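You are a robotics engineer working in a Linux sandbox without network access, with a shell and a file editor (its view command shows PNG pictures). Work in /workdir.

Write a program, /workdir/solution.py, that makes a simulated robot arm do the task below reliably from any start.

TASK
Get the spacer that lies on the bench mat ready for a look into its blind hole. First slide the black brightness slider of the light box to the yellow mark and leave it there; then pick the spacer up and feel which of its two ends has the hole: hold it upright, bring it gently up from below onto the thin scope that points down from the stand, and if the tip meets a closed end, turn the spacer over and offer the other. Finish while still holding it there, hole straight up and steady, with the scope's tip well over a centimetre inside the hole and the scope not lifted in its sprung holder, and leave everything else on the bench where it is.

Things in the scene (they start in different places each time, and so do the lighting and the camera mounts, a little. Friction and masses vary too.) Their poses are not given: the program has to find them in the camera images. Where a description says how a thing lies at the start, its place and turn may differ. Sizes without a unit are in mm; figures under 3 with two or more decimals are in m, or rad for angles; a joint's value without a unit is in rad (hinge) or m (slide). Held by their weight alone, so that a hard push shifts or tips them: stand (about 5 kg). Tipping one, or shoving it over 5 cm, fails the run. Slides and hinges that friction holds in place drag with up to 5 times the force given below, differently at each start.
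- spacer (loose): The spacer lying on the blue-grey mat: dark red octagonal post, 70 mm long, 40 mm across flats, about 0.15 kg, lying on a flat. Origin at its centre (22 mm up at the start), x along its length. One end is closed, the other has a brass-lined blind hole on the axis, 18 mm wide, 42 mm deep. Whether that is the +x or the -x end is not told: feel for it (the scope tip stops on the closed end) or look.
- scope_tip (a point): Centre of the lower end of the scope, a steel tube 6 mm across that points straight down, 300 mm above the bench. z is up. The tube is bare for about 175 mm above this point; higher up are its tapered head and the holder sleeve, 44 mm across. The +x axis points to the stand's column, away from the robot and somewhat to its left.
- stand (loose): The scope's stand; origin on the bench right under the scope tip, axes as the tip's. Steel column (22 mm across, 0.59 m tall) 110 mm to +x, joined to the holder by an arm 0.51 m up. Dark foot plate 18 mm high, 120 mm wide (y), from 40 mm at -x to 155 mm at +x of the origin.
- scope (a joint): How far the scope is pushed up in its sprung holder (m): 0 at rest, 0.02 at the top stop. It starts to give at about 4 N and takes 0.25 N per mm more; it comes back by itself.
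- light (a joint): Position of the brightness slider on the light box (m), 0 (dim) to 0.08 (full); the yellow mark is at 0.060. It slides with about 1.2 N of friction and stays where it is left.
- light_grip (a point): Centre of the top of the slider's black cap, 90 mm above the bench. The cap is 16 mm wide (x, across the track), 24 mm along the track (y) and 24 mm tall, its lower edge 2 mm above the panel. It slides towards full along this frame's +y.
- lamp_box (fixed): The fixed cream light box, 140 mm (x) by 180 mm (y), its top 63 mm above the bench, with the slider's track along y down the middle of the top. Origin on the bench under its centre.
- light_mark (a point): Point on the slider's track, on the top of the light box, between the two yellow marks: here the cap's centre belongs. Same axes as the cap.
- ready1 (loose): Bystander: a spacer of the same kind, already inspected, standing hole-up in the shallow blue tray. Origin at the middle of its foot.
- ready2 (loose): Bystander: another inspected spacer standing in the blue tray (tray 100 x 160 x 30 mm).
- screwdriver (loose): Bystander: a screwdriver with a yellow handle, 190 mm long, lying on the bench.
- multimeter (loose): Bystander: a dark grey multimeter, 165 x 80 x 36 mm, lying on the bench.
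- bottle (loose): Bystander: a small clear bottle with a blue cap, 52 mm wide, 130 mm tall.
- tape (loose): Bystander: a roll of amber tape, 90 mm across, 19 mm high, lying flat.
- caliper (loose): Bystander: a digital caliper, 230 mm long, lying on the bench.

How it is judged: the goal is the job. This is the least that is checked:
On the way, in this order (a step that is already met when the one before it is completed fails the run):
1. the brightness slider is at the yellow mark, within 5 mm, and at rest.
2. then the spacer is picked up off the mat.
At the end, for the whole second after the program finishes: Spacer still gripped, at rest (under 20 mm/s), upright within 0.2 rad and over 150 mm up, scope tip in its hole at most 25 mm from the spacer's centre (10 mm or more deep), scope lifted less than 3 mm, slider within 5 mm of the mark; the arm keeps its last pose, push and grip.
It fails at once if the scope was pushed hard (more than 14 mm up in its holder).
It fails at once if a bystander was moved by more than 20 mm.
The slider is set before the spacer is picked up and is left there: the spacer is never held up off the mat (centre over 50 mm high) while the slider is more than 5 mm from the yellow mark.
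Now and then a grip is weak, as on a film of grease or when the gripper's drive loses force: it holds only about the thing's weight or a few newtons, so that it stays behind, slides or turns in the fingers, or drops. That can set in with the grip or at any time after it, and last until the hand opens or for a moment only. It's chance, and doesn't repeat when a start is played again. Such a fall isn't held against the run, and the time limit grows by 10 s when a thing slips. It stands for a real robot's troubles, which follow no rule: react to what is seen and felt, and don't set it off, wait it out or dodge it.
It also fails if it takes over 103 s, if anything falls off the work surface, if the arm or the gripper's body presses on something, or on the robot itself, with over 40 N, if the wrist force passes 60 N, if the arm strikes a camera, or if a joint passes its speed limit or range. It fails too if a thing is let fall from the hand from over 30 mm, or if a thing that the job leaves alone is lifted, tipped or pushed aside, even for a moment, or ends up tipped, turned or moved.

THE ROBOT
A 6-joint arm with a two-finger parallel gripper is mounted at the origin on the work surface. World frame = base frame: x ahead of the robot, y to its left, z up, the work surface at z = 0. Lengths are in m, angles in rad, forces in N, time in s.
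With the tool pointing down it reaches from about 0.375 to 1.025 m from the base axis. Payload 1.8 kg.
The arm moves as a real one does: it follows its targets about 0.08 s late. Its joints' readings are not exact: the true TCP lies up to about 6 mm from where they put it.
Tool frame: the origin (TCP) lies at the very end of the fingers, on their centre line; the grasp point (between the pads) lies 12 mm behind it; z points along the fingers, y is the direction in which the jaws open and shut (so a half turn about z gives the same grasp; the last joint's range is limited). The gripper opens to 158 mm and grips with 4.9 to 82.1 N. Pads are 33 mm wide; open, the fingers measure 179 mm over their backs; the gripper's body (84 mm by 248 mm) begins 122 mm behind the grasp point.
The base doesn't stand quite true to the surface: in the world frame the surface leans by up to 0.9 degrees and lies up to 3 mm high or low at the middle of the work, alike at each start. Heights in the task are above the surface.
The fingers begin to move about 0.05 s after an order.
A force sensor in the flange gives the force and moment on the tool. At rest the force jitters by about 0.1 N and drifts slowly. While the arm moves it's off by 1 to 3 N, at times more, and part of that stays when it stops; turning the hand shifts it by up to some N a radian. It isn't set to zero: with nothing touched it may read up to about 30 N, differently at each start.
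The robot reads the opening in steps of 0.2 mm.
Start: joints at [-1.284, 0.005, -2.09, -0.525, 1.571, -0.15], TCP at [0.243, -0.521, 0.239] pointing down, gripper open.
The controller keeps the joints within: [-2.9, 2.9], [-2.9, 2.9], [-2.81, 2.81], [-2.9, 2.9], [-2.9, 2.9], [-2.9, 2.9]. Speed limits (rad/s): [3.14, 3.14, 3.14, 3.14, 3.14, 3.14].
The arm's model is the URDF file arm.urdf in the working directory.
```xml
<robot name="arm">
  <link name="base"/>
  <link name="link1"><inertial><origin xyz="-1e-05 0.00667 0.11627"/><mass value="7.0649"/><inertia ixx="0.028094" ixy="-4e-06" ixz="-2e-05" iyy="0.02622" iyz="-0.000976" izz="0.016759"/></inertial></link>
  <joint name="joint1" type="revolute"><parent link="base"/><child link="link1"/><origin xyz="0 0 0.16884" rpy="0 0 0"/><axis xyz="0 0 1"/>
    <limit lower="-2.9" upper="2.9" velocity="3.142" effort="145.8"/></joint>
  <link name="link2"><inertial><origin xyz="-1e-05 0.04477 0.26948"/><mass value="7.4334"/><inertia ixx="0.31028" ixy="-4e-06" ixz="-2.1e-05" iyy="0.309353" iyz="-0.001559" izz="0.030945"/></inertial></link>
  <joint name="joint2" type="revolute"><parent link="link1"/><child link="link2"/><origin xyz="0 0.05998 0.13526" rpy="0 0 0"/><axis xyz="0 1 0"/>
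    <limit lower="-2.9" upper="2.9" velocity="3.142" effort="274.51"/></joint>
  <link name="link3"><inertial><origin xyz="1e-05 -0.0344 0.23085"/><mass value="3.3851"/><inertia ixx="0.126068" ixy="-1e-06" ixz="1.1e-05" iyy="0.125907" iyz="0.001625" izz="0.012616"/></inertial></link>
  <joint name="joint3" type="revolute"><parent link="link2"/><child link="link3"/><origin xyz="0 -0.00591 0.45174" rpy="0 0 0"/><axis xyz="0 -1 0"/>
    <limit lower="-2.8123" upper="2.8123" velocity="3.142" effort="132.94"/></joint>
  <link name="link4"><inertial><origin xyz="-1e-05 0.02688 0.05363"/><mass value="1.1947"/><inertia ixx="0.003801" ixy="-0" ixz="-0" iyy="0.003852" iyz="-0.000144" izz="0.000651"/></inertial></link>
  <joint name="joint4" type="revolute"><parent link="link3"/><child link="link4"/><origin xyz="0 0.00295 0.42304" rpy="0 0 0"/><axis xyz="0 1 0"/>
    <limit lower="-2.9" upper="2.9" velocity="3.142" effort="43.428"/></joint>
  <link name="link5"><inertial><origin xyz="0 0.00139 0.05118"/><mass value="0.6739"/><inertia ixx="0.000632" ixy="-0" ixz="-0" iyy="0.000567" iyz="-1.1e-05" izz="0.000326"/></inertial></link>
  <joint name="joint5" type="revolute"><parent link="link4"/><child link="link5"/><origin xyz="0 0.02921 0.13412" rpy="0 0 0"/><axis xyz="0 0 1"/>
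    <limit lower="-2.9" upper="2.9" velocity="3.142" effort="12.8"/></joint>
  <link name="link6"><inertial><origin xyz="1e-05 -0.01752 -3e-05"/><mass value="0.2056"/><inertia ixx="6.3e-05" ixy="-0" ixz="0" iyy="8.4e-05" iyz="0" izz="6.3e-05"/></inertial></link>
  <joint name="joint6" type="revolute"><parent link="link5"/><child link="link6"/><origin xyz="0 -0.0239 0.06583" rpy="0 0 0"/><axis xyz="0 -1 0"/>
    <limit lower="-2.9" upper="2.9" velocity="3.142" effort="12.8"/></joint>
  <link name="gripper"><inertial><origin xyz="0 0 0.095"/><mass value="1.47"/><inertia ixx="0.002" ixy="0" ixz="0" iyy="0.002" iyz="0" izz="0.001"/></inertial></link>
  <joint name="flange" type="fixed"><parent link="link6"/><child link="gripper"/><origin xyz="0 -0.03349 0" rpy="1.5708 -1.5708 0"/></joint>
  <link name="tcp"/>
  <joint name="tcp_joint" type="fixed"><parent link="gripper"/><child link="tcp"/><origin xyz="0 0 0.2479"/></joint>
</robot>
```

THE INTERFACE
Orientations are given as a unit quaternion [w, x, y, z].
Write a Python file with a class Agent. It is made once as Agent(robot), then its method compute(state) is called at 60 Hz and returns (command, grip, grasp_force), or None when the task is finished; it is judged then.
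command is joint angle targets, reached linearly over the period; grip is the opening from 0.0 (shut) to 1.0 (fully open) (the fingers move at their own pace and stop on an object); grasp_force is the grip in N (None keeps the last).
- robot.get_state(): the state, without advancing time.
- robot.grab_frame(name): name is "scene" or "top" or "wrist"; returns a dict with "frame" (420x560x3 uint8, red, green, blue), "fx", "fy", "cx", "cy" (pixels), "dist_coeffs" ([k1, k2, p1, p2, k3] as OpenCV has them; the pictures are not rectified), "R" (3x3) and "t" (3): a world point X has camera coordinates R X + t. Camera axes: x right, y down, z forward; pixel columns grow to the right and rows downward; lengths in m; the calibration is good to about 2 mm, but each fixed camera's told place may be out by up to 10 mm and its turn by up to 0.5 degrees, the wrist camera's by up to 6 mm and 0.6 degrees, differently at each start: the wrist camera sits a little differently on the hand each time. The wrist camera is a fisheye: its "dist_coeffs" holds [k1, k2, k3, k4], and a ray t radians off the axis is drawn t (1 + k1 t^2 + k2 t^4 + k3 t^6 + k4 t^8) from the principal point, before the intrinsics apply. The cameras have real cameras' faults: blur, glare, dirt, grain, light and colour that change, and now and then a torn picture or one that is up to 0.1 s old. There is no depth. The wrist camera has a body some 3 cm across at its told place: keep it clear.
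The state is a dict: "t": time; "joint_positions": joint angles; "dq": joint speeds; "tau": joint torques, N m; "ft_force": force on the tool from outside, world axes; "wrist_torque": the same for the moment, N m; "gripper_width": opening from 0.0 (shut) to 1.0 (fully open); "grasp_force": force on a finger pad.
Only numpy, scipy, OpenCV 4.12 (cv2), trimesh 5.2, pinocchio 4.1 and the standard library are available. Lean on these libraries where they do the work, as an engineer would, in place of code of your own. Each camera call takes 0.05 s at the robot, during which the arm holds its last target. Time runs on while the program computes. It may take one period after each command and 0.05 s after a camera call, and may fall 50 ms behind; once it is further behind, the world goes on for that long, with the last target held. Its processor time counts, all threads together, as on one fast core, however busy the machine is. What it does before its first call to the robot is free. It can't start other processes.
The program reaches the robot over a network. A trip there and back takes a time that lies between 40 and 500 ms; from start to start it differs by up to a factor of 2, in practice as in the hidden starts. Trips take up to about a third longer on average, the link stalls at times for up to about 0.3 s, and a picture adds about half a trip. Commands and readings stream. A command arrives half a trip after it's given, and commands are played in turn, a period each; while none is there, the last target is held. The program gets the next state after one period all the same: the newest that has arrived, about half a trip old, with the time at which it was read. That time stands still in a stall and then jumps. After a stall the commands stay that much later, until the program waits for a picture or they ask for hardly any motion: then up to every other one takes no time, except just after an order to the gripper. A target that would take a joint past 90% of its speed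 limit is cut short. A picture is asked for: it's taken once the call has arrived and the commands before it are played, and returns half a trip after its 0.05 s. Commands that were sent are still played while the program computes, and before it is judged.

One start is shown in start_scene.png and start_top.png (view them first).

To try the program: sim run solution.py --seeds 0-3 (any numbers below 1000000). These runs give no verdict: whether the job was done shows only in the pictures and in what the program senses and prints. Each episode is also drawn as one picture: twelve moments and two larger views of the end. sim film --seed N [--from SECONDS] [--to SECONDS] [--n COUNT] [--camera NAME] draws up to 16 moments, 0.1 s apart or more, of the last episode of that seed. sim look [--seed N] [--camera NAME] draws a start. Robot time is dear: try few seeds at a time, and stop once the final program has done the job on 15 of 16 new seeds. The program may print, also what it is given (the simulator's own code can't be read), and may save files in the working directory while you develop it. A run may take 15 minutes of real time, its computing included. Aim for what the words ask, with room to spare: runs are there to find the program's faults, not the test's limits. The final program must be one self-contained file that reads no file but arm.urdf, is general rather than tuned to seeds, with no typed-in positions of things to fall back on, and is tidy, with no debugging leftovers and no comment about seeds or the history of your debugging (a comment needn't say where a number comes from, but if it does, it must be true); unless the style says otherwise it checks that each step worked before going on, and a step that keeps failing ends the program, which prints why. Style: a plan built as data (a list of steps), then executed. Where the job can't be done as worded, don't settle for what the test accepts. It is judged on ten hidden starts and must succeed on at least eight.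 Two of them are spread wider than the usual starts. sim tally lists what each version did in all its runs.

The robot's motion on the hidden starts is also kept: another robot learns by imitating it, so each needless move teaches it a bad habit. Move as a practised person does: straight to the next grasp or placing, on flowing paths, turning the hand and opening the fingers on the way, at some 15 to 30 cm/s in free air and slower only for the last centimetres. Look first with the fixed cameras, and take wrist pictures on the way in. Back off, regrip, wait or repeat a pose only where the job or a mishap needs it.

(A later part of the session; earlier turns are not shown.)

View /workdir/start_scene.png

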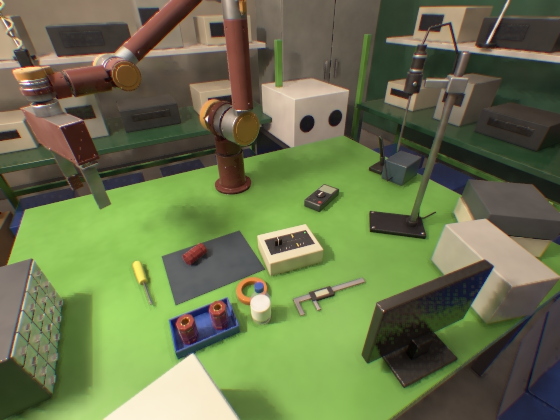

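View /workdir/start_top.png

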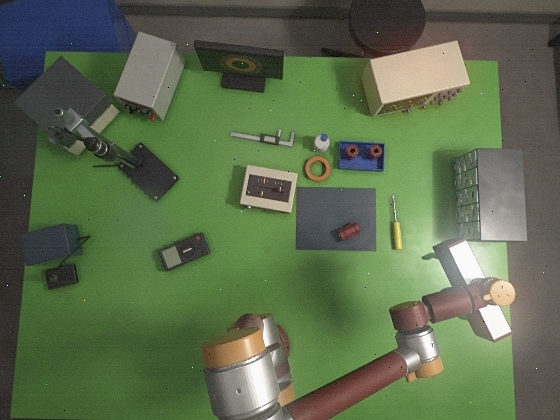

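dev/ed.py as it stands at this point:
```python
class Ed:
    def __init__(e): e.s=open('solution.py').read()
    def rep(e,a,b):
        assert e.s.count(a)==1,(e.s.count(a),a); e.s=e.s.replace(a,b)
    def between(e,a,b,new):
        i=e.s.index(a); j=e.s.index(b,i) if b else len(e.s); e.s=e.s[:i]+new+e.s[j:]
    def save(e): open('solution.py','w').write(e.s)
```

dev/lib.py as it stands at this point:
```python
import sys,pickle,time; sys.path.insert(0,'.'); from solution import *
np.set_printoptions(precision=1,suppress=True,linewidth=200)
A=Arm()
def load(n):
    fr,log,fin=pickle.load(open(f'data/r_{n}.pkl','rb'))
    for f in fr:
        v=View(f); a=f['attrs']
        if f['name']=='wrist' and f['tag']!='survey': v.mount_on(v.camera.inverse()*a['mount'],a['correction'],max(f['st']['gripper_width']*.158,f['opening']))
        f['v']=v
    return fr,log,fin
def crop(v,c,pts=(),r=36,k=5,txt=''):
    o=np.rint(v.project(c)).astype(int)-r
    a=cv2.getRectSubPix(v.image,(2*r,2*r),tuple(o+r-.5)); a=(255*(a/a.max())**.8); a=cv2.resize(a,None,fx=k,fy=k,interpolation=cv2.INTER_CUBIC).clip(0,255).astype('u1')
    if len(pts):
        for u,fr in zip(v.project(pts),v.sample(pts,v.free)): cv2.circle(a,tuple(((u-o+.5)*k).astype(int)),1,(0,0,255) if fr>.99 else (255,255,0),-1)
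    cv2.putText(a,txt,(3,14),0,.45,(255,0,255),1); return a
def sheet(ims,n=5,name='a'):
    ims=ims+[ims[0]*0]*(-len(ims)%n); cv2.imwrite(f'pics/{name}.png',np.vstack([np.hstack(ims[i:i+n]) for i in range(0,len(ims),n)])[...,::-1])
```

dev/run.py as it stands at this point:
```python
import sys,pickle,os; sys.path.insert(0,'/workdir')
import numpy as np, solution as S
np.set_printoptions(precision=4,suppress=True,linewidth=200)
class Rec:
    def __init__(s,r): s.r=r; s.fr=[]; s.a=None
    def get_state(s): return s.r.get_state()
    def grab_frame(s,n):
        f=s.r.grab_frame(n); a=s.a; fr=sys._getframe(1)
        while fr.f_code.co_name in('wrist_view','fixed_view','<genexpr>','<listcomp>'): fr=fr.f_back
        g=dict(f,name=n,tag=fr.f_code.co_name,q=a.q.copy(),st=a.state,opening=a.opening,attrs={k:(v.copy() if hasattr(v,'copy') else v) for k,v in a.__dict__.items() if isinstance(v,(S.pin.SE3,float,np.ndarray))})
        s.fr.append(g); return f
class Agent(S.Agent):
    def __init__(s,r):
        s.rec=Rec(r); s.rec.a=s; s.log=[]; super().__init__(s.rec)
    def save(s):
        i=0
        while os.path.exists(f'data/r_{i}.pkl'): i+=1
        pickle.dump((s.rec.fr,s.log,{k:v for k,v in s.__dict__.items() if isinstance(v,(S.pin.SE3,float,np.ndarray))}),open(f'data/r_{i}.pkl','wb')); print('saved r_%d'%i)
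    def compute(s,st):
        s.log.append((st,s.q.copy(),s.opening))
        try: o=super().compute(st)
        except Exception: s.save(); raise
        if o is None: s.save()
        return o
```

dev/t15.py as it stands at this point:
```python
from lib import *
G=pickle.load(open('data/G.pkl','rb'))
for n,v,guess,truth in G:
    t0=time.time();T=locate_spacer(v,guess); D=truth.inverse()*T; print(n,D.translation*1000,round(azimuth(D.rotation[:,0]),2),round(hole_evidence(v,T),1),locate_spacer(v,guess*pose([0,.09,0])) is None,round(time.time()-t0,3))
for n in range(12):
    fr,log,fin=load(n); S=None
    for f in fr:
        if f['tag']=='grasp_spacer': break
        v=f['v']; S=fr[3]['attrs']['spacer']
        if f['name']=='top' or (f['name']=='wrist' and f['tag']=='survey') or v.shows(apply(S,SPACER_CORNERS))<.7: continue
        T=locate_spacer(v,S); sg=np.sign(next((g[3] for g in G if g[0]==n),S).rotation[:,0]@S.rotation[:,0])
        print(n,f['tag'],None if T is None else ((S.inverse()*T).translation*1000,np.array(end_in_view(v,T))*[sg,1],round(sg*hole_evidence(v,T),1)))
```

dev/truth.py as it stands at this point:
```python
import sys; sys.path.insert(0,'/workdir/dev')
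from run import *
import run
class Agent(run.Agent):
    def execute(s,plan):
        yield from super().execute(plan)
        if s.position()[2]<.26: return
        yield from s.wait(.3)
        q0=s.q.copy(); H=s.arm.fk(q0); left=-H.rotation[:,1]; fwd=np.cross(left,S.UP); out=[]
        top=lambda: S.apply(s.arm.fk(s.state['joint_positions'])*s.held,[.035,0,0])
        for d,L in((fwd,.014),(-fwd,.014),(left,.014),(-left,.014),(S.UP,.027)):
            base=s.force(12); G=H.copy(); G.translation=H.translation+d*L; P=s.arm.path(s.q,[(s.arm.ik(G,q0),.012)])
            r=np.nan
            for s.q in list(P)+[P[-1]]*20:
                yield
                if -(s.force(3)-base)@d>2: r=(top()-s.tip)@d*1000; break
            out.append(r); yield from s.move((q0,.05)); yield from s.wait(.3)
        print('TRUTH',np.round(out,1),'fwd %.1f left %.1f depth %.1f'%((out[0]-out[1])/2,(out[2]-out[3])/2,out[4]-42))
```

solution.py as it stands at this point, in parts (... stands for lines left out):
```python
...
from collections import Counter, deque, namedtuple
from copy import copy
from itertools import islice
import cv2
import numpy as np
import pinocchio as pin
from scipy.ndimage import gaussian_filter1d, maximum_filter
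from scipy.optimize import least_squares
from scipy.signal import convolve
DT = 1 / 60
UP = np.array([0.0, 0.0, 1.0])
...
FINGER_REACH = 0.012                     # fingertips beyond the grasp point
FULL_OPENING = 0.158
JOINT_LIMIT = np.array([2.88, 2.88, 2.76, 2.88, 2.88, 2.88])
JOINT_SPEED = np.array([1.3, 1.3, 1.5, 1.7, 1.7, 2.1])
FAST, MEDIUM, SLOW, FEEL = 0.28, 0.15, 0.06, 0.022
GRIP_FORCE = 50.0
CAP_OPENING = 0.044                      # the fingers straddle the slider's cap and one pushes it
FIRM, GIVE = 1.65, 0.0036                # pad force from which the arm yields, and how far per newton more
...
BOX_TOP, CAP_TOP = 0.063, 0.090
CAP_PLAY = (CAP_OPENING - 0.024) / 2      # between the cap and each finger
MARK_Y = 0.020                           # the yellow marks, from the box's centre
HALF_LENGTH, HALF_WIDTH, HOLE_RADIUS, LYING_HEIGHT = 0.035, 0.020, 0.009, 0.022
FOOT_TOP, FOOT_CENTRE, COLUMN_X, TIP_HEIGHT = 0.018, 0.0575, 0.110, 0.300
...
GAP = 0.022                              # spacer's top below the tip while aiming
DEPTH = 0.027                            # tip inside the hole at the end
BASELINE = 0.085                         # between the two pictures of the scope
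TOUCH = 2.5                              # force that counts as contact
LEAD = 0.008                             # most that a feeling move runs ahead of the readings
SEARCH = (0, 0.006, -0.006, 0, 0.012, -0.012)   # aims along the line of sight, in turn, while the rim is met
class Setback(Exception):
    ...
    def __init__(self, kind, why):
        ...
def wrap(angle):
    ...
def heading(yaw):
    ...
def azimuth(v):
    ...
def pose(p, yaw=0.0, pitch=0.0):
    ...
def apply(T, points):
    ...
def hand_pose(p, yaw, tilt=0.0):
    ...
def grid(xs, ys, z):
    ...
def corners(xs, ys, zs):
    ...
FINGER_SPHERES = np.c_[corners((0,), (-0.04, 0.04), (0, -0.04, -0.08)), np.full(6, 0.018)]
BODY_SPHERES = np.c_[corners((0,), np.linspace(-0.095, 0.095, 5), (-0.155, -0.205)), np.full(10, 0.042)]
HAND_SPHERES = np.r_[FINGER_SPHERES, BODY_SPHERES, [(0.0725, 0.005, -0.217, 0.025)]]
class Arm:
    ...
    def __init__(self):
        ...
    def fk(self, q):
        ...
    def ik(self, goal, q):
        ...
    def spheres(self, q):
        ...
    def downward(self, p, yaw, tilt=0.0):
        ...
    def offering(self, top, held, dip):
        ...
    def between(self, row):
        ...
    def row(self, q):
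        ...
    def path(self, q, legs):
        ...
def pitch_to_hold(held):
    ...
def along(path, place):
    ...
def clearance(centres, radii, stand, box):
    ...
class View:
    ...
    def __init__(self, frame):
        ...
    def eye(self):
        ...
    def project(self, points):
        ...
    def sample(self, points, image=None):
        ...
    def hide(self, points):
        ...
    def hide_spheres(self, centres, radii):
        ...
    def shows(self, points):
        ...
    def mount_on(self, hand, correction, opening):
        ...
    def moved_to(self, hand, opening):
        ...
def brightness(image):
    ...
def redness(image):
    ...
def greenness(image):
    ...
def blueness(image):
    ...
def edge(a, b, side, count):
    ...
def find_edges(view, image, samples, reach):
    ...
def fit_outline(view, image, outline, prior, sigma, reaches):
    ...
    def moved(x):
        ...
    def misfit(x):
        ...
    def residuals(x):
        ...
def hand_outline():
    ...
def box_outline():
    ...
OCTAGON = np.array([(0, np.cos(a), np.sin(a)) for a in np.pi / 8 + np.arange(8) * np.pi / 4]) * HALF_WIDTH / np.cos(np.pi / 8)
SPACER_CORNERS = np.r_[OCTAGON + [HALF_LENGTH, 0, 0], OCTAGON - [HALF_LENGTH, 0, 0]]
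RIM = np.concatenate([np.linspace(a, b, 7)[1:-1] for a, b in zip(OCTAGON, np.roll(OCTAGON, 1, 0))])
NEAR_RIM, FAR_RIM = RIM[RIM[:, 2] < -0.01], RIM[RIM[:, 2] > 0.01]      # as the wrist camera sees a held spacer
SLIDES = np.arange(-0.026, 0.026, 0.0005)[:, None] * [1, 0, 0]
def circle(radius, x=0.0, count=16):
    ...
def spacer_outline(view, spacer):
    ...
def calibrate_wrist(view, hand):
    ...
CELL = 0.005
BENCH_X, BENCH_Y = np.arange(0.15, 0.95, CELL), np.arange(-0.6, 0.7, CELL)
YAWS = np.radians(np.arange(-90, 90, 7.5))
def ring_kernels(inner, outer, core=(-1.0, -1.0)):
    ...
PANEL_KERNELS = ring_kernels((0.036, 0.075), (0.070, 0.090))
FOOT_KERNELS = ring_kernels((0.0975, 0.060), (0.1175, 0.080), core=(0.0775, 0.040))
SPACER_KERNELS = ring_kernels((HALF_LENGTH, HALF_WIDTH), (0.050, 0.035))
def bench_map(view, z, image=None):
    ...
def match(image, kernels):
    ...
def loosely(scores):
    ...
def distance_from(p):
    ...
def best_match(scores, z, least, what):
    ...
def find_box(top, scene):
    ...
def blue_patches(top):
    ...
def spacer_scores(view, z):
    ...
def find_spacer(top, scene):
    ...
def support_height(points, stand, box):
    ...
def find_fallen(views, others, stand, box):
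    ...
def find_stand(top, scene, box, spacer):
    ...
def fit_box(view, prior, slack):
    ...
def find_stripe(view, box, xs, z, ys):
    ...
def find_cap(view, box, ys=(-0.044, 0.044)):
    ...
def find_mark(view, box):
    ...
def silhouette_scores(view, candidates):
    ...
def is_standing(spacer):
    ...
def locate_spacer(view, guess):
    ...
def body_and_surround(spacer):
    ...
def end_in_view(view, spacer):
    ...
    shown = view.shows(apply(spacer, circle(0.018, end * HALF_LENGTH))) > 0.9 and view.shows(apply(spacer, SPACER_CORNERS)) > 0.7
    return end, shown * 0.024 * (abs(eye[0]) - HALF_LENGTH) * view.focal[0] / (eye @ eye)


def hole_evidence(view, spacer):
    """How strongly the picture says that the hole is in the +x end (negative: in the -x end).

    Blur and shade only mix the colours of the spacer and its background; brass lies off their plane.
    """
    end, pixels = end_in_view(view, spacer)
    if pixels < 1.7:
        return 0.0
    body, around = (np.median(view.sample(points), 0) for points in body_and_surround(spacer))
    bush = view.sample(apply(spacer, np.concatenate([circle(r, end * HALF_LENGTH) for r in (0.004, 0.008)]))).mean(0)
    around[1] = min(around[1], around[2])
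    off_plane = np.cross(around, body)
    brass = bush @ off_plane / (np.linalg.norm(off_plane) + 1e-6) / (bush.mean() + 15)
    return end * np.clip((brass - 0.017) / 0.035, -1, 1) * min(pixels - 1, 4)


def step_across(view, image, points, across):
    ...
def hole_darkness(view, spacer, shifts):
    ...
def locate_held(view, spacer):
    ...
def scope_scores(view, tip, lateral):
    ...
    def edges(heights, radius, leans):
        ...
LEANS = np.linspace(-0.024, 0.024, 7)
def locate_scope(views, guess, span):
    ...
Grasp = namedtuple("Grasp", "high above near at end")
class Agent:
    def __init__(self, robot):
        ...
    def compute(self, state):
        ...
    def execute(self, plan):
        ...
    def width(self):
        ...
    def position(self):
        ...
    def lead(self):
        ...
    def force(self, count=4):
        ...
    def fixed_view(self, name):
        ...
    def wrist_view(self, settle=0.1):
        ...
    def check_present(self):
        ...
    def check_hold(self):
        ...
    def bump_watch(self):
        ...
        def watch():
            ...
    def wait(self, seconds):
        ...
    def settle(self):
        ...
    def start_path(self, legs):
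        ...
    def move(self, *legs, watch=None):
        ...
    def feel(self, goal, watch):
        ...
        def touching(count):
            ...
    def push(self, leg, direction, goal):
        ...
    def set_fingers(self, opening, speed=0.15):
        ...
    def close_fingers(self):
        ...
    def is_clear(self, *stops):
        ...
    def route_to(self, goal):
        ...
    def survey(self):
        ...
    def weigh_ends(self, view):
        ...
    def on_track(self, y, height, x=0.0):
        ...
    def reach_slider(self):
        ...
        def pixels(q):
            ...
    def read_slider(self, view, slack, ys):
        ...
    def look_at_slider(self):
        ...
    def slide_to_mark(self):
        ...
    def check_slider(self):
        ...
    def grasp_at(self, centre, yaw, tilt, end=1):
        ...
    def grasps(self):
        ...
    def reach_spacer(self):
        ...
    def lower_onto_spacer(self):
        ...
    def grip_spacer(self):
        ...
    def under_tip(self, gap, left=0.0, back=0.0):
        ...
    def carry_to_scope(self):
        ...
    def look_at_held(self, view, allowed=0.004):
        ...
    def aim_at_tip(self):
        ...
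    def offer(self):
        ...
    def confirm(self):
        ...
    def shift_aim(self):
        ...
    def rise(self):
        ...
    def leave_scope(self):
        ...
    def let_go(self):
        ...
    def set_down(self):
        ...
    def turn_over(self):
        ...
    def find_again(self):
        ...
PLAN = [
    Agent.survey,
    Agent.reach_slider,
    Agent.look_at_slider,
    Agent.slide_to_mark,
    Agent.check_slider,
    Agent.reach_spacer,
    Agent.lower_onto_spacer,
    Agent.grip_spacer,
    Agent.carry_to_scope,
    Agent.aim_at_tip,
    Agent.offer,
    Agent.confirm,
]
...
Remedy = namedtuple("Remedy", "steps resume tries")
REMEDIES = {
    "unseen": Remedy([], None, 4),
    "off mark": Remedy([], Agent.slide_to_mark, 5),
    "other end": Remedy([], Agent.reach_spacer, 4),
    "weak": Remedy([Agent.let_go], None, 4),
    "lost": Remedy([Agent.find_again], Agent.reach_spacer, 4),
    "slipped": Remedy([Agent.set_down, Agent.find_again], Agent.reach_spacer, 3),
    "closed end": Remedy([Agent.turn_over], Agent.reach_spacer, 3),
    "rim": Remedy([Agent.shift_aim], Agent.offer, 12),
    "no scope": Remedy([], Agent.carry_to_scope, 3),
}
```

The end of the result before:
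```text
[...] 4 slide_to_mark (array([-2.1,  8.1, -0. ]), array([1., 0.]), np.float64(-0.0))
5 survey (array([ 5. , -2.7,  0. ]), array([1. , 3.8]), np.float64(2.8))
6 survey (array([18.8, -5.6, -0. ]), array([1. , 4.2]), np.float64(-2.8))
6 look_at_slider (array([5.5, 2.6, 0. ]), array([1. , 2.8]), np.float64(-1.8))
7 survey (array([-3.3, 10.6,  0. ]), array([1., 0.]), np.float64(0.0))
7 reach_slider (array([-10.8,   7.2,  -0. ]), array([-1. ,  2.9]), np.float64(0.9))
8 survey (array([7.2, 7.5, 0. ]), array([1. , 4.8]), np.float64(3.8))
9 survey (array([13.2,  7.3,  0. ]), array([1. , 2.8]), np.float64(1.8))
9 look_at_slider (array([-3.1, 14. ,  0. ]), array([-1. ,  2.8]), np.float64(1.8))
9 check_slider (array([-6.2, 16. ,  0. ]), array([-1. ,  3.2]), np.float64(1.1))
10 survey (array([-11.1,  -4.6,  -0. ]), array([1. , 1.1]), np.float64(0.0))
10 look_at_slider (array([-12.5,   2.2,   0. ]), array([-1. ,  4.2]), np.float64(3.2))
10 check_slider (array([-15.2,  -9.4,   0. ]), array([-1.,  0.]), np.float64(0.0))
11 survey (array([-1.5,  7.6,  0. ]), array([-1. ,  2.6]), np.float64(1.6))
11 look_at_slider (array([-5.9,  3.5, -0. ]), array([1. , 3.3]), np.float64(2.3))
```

```bash
cd /workdir; cat > dev/p7.py <<'E'
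from ed import Ed
e=Ed()
e.rep("    around[1] = min(around[1], around[2])\n","    around[1] = min(around[1], around[2])\n    red = (redness(bush) - redness(around)) / max(redness(body) - redness(around), 0.02)\n")
e.rep("(brass - 0.017) / 0.035, -1, 1)","(brass - 0.017) / 0.035, -np.clip((red - 0.4) / 0.3, 0, 1), 1)")
e.rep("brass lies off their plane.\n","brass lies off their plane.\n    An end counts as closed only if it looks red, not when dirt or glare veils it.\n")
e.save()
E
python3 dev/p7.py; python3 dev/t15.py | grep -E "^11|-1\. "; cat > dev/t16.py <<'E'
from lib import *
for n,i in((1,0),(4,0),(11,1),(11,3)):
    f=[f for f in load(n)[0] if f['tag']=='grasp_spacer'][i]; T=locate_spacer(f['v'],f['attrs']['spacer']); print(n,hole_evidence(f['v'],T))
E
python3 dev/t16.py; sim run dev/run.py --seeds 6-8
```

```text
11 [-0.  -0.6  0. ] -0.05 -0.0 True 0.032
11 [-0.3  0.3 -0. ] 0.03 -0.0 True 0.035
11 [0.8 0.8 0. ] 0.0 -0.0 True 0.031
3 survey (array([-1.2,  4.7, -0. ]), array([-1. ,  1.2]), np.float64(-0.0))
3 look_at_slider (array([3.8, 6.2, 0. ]), array([-1. ,  4.2]), np.float64(3.2))
4 survey (array([ 7.4,  6.4, -0. ]), array([-1. ,  1.2]), np.float64(-0.0))
7 reach_slider (array([-10.8,   7.2,  -0. ]), array([-1. ,  2.9]), np.float64(0.9))
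9 look_at_slider (array([-3.1, 14. ,  0. ]), array([-1. ,  2.8]), np.float64(0.0))
9 check_slider (array([-6.2, 16. ,  0. ]), array([-1. ,  3.2]), np.float64(0.0))
10 look_at_slider (array([-12.5,   2.2,   0. ]), array([-1. ,  4.2]), np.float64(2.1))
11 survey (array([-1.5,  7.6,  0. ]), array([-1. ,  2.6]), np.float64(0.0))
11 look_at_slider (array([-5.9,  3.5, -0. ]), array([1. , 3.3]), np.float64(2.3))
1 -3.5612680912017822
4 -0.0
11 -0.0
11 -0.0
seed 6: ran (20.8 s, 0.46 s of it while the program computed)
  peaks (forces smoothed over 0.04 s; joint_speed as a share of its limit): {'wrist_N': 4.62, 'joint_speed': 0.63}
  printed:
    The slider is 0.2 mm from the mark.
    Done: the spacer is on the scope, hole up.
    saved r_12
seed 7: ran (20.23 s, 0.45 s of it while the program computed)
  peaks (forces smoothed over 0.04 s; joint_speed as a share of its limit): {'wrist_N': 5.6, 'joint_speed': 0.44}
  printed:
    The slider is 0.2 mm from the mark.
    Done: the spacer is on the scope, hole up.
    saved r_13
seed 8: ran (22.21 s, 0.47 s of it while the program computed)
  peaks (forces smoothed over 0.04 s; joint_speed as a share of its limit): {'wrist_N': 7.9, 'joint_speed': 0.69}
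  printed:
    The slider is 1.9 mm from the mark.
    Done: the spacer is on the scope, hole up.
    saved r_14
seed 6 drawn, picture: /workdir/pics/film_29_6.png
seed 7 drawn, picture: /workdir/pics/film_29_7.png
seed 8 drawn, picture: /workdir/pics/film_29_8.png
3 run
```

```bash
cd /workdir; cat > dev/t17.py <<'E'
from lib import *
import glob
R=[]
for n in map(int,sys.argv[1:]):
    fr,log,fin=load(n); G=[f for f in fr if f['tag']=='aim_at_tip']
    if not G: continue
    S=G[0]['attrs']['spacer']
    for f in fr[:fr.index(G[0]) if 0 else [i for i,f in enumerate(fr) if f is G[0]][0]]:
        v=f['v']
        if f['name']=='top' or (f['name']=='wrist' and f['tag']=='survey') or v.shows(apply(S,SPACER_CORNERS))<.7: continue
        T=locate_spacer(v,S)
        if T is None: print(n,f['tag'],'none'); continue
        end,px=end_in_view(v,T)
        if px<1.7: continue
        body,around=(np.median(v.sample(p),0) for p in body_and_surround(T)); bush=v.sample(apply(T,np.concatenate([circle(r,end*.035) for r in(.004,.008)]))).mean(0)
        around[1]=min(around[1],around[2]); o=np.cross(around,body)
        R.append((end,n,f['tag'],f['name'],f"px {px:.1f} brass {bush@o/np.linalg.norm(o)/(bush.mean()+15):.3f} red {(redness(bush)-redness(around))/(redness(body)-redness(around)):.2f} dark {bush.mean()/around.mean():.2f} e {hole_evidence(v,T):.1f}"))
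for r in sorted(R):
    if r[0]<0 or float(r[-1].split()[3])<.05: print(*r)
E
python3 dev/t17.py `seq 0 14`
```

```text
-1.0 1 grasp_spacer wrist px 5.2 brass -0.030 red 0.73 dark 0.50 e 4.0
-1.0 3 look_at_slider wrist px 4.2 brass -0.018 red 0.74 dark 0.82 e 3.2
-1.0 3 slide_to_mark wrist px 5.0 brass -0.020 red 0.73 dark 0.79 e 4.0
-1.0 3 slide_to_mark wrist px 5.0 brass -0.020 red 0.81 dark 0.82 e 4.0
-1.0 4 grasp_spacer wrist px 4.5 brass -0.034 red 0.43 dark 0.36 e 0.3
-1.0 7 reach_slider wrist px 2.9 brass -0.003 red 0.50 dark 0.50 e 0.7
-1.0 9 check_slider wrist px 3.1 brass -0.000 red 0.29 dark 0.77 e 0.0
-1.0 9 look_at_slider wrist px 2.7 brass -0.029 red 0.28 dark 0.70 e 0.0
-1.0 10 look_at_slider wrist px 4.1 brass -0.057 red 0.58 dark 0.52 e 1.9
-1.0 11 survey scene px 2.7 brass -0.064 red 0.21 dark 0.28 e 0.0
-1.0 12 survey scene px 2.7 brass -0.059 red 0.26 dark 0.27 e 0.0
-1.0 13 look_at_slider wrist px 4.2 brass -0.047 red 0.47 dark 0.57 e 0.8
-1.0 14 look_at_slider wrist px 3.0 brass -0.027 red 0.35 dark 0.45 e 0.0
-1.0 14 survey scene px 4.3 brass -0.009 red 1.09 dark 0.43 e 2.5
1.0 0 survey scene px 1.8 brass 0.029 red 0.53 dark 0.77 e 0.3
1.0 1 grasp_spacer wrist px 5.0 brass 0.044 red 0.58 dark 0.46 e 3.1
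1.0 11 grasp_spacer wrist px 4.9 brass -0.012 red 0.20 dark 0.96 e -0.0
1.0 12 lower_onto_spacer wrist px 4.9 brass -0.019 red 0.13 dark 0.98 e -0.0
```

```bash
cd /workdir; cat > dev/p8.py <<'E'
from ed import Ed
e=Ed()
e.rep("    off_plane = np","    unveiled = np.clip(max((red - 0.15) / 0.35, (0.9 - bush.mean() / around.mean()) / 0.3), 0, 1)\n    off_plane = np")
e.rep("-np.clip((red - 0.4) / 0.3, 0, 1), 1)","-unveiled, 1)")
e.rep("only if it looks red, not","only if it looks red or dark, not")
e.save()
E
python3 dev/p8.py
cat > dev/inj.py <<'E'
import sys; sys.path.insert(0,'/workdir/dev')
from run import *
import run
MODE=open('/workdir/dev/mode').read().split()
if MODE[0]=='wrong':
    he=S.hole_evidence; flag=[-1]
    S.hole_evidence=lambda v,s: flag[0]*he(v,s)
class Agent(run.Agent):
    done=False; n=0
    def compute(s,st):
        o=super().compute(st)
        if o is None: return o
        g=s.job
        while g.gi_yieldfrom is not None and g.gi_code.co_name=='execute': g=g.gi_yieldfrom
        name=g.gi_code.co_name
        if name!=getattr(s,'nm',''): print('   >',name,round(st['t'],1)); s.nm=name; s.n=0
        s.n+=1
        if MODE[0]=='wrong' and name=='turn_over': flag[0]=1
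        if MODE[0]=='drop' and not s.done and name==MODE[1] and s.n>=int(MODE[2]):
            s.done=s.n>int(MODE[2])+14; return o[0],.33,o[2]
        if MODE[0]=='weak' and not s.done:
            if name==MODE[1] and s.n>=int(MODE[2]): s.weak=True
            if getattr(s,'weak',0):
                s.done=s.opening>.045; return o[0],o[1],4.9
        return o
    def under_tip(s,gap,*a):
        if MODE[0]=='rim' and gap==.014 and not s.done: s.done=True; s.tip=s.tip+float(MODE[1])*np.cross(S.UP,s.arm.fk(s.q).rotation[:,1])
        return super().under_tip(gap,*a)
E
r(){ echo "$1" > dev/mode; echo "== $1"; sim run dev/inj.py --seeds $2 | awk '/   >/{printf "%s@%s ",$2,$3; next}{print}'; }
r wrong 12; r "rim 0.008" 13; r "drop carry_to_scope 70" 14; r "drop offer 30" 15
```

```text
== wrong
seed 12: ran (40.48 s, 0.45 s of it while the program computed)
  peaks (forces smoothed over 0.04 s; joint_speed as a share of its limit): {'wrist_N': 7.32, 'joint_speed': 0.66}
  printed:
survey@0.0 reach_slider@1.4 look_at_slider@4.1 slide_to_mark@4.2 check_slider@6.2     The slider is 0.0 mm from the mark.
reach_spacer@6.3 lower_onto_spacer@9.1 grip_spacer@10.5 carry_to_scope@11.0 aim_at_tip@13.8 offer@15.5     18.5 s, offer: the tip met a closed end
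turn_over@18.5 reach_spacer@24.3 lower_onto_spacer@27.1 grip_spacer@28.6 carry_to_scope@29.4 aim_at_tip@32.1 offer@34.0 confirm@38.6     Done: the spacer is on the scope, hole up.
    saved r_15
seed 12 drawn, picture: /workdir/pics/film_30_12.png
1 run
== rim 0.008
seed 13: ran (28.68 s, 0.46 s of it while the program computed)
  peaks (forces smoothed over 0.04 s; joint_speed as a share of its limit): {'wrist_N': 7.4, 'joint_speed': 0.49}
  printed:
survey@0.0 reach_slider@1.4 look_at_slider@4.1 slide_to_mark@4.2 check_slider@6.1     The slider is 1.6 mm from the mark.
reach_spacer@6.3 lower_onto_spacer@9.5 grip_spacer@10.9 carry_to_scope@11.5 aim_at_tip@14.7 offer@16.4     18.9 s, offer: the tip met the rim of the hole
shift_aim@18.9 offer@19.8     22.2 s, offer: the tip met the rim of the hole
shift_aim@22.2 offer@23.1 confirm@26.8     Done: the spacer is on the scope, hole up.
    saved r_16
seed 13 drawn, picture: /workdir/pics/film_31_13.png
1 run
== drop carry_to_scope 70
seed 14: ran (29.32 s, 0.67 s of it while the program computed)
  peaks (forces smoothed over 0.04 s; joint_speed as a share of its limit): {'wrist_N': 4.86, 'joint_speed': 0.52}
  printed:
survey@0.0 reach_slider@1.3 look_at_slider@4.3 slide_to_mark@4.4 check_slider@6.6     The slider is 0.1 mm from the mark.
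reach_spacer@6.7 lower_onto_spacer@9.9 grip_spacer@11.2 carry_to_scope@11.8     13.5 s, carry_to_scope: the grip has gone weak
set_down@13.5     13.8 s, set_down: the spacer is not between the fingers
find_again@13.8 reach_spacer@14.6 lower_onto_spacer@17.0 grip_spacer@18.5 carry_to_scope@19.1 aim_at_tip@22.2 offer@24.0 confirm@27.6     Done: the spacer is on the scope, hole up.
    saved r_17
seed 14 drawn, picture: /workdir/pics/film_32_14.png
1 run
== drop offer 30
seed 15: ran (68.75 s, 0.97 s of it while the program computed)
  peaks (forces smoothed over 0.04 s; joint_speed as a share of its limit): {'wrist_N': 7.63, 'joint_speed': 0.71}
  printed:
survey@0.0 reach_slider@1.3 look_at_slider@4.8 slide_to_mark@4.9 check_slider@7.2     The slider is 0.2 mm from the mark.
reach_spacer@7.4 lower_onto_spacer@10.1     10.3 s, lower_onto_spacer: the spacer has to be taken from another side
reach_spacer@10.3 lower_onto_spacer@13.3 grip_spacer@14.8 carry_to_scope@15.3 aim_at_tip@18.6 offer@20.2     21.2 s, offer: the grip has gone weak
set_down@21.2     21.4 s, set_down: the spacer is not between the fingers
find_again@21.4 reach_spacer@23.1 lower_onto_spacer@26.6 grip_spacer@28.0 carry_to_scope@28.6 aim_at_tip@31.1 offer@32.8     33.8 s, offer: the grip has gone weak
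set_down@33.8     34.1 s, set_down: the spacer is not between the fingers
find_again@34.1 reach_spacer@35.7 lower_onto_spacer@39.5 grip_spacer@40.9 carry_to_scope@41.5 aim_at_tip@44.1 offer@45.7     47.7 s, offer: the tip met a closed end
turn_over@47.7 reach_spacer@53.8 lower_onto_spacer@56.7 grip_spacer@58.3 carry_to_scope@58.9 aim_at_tip@62.1 offer@63.8 confirm@66.9     Done: the spacer is on the scope, hole up.
    saved r_18
seed 15 drawn, picture: /workdir/pics/film_33_15.png
1 run
```

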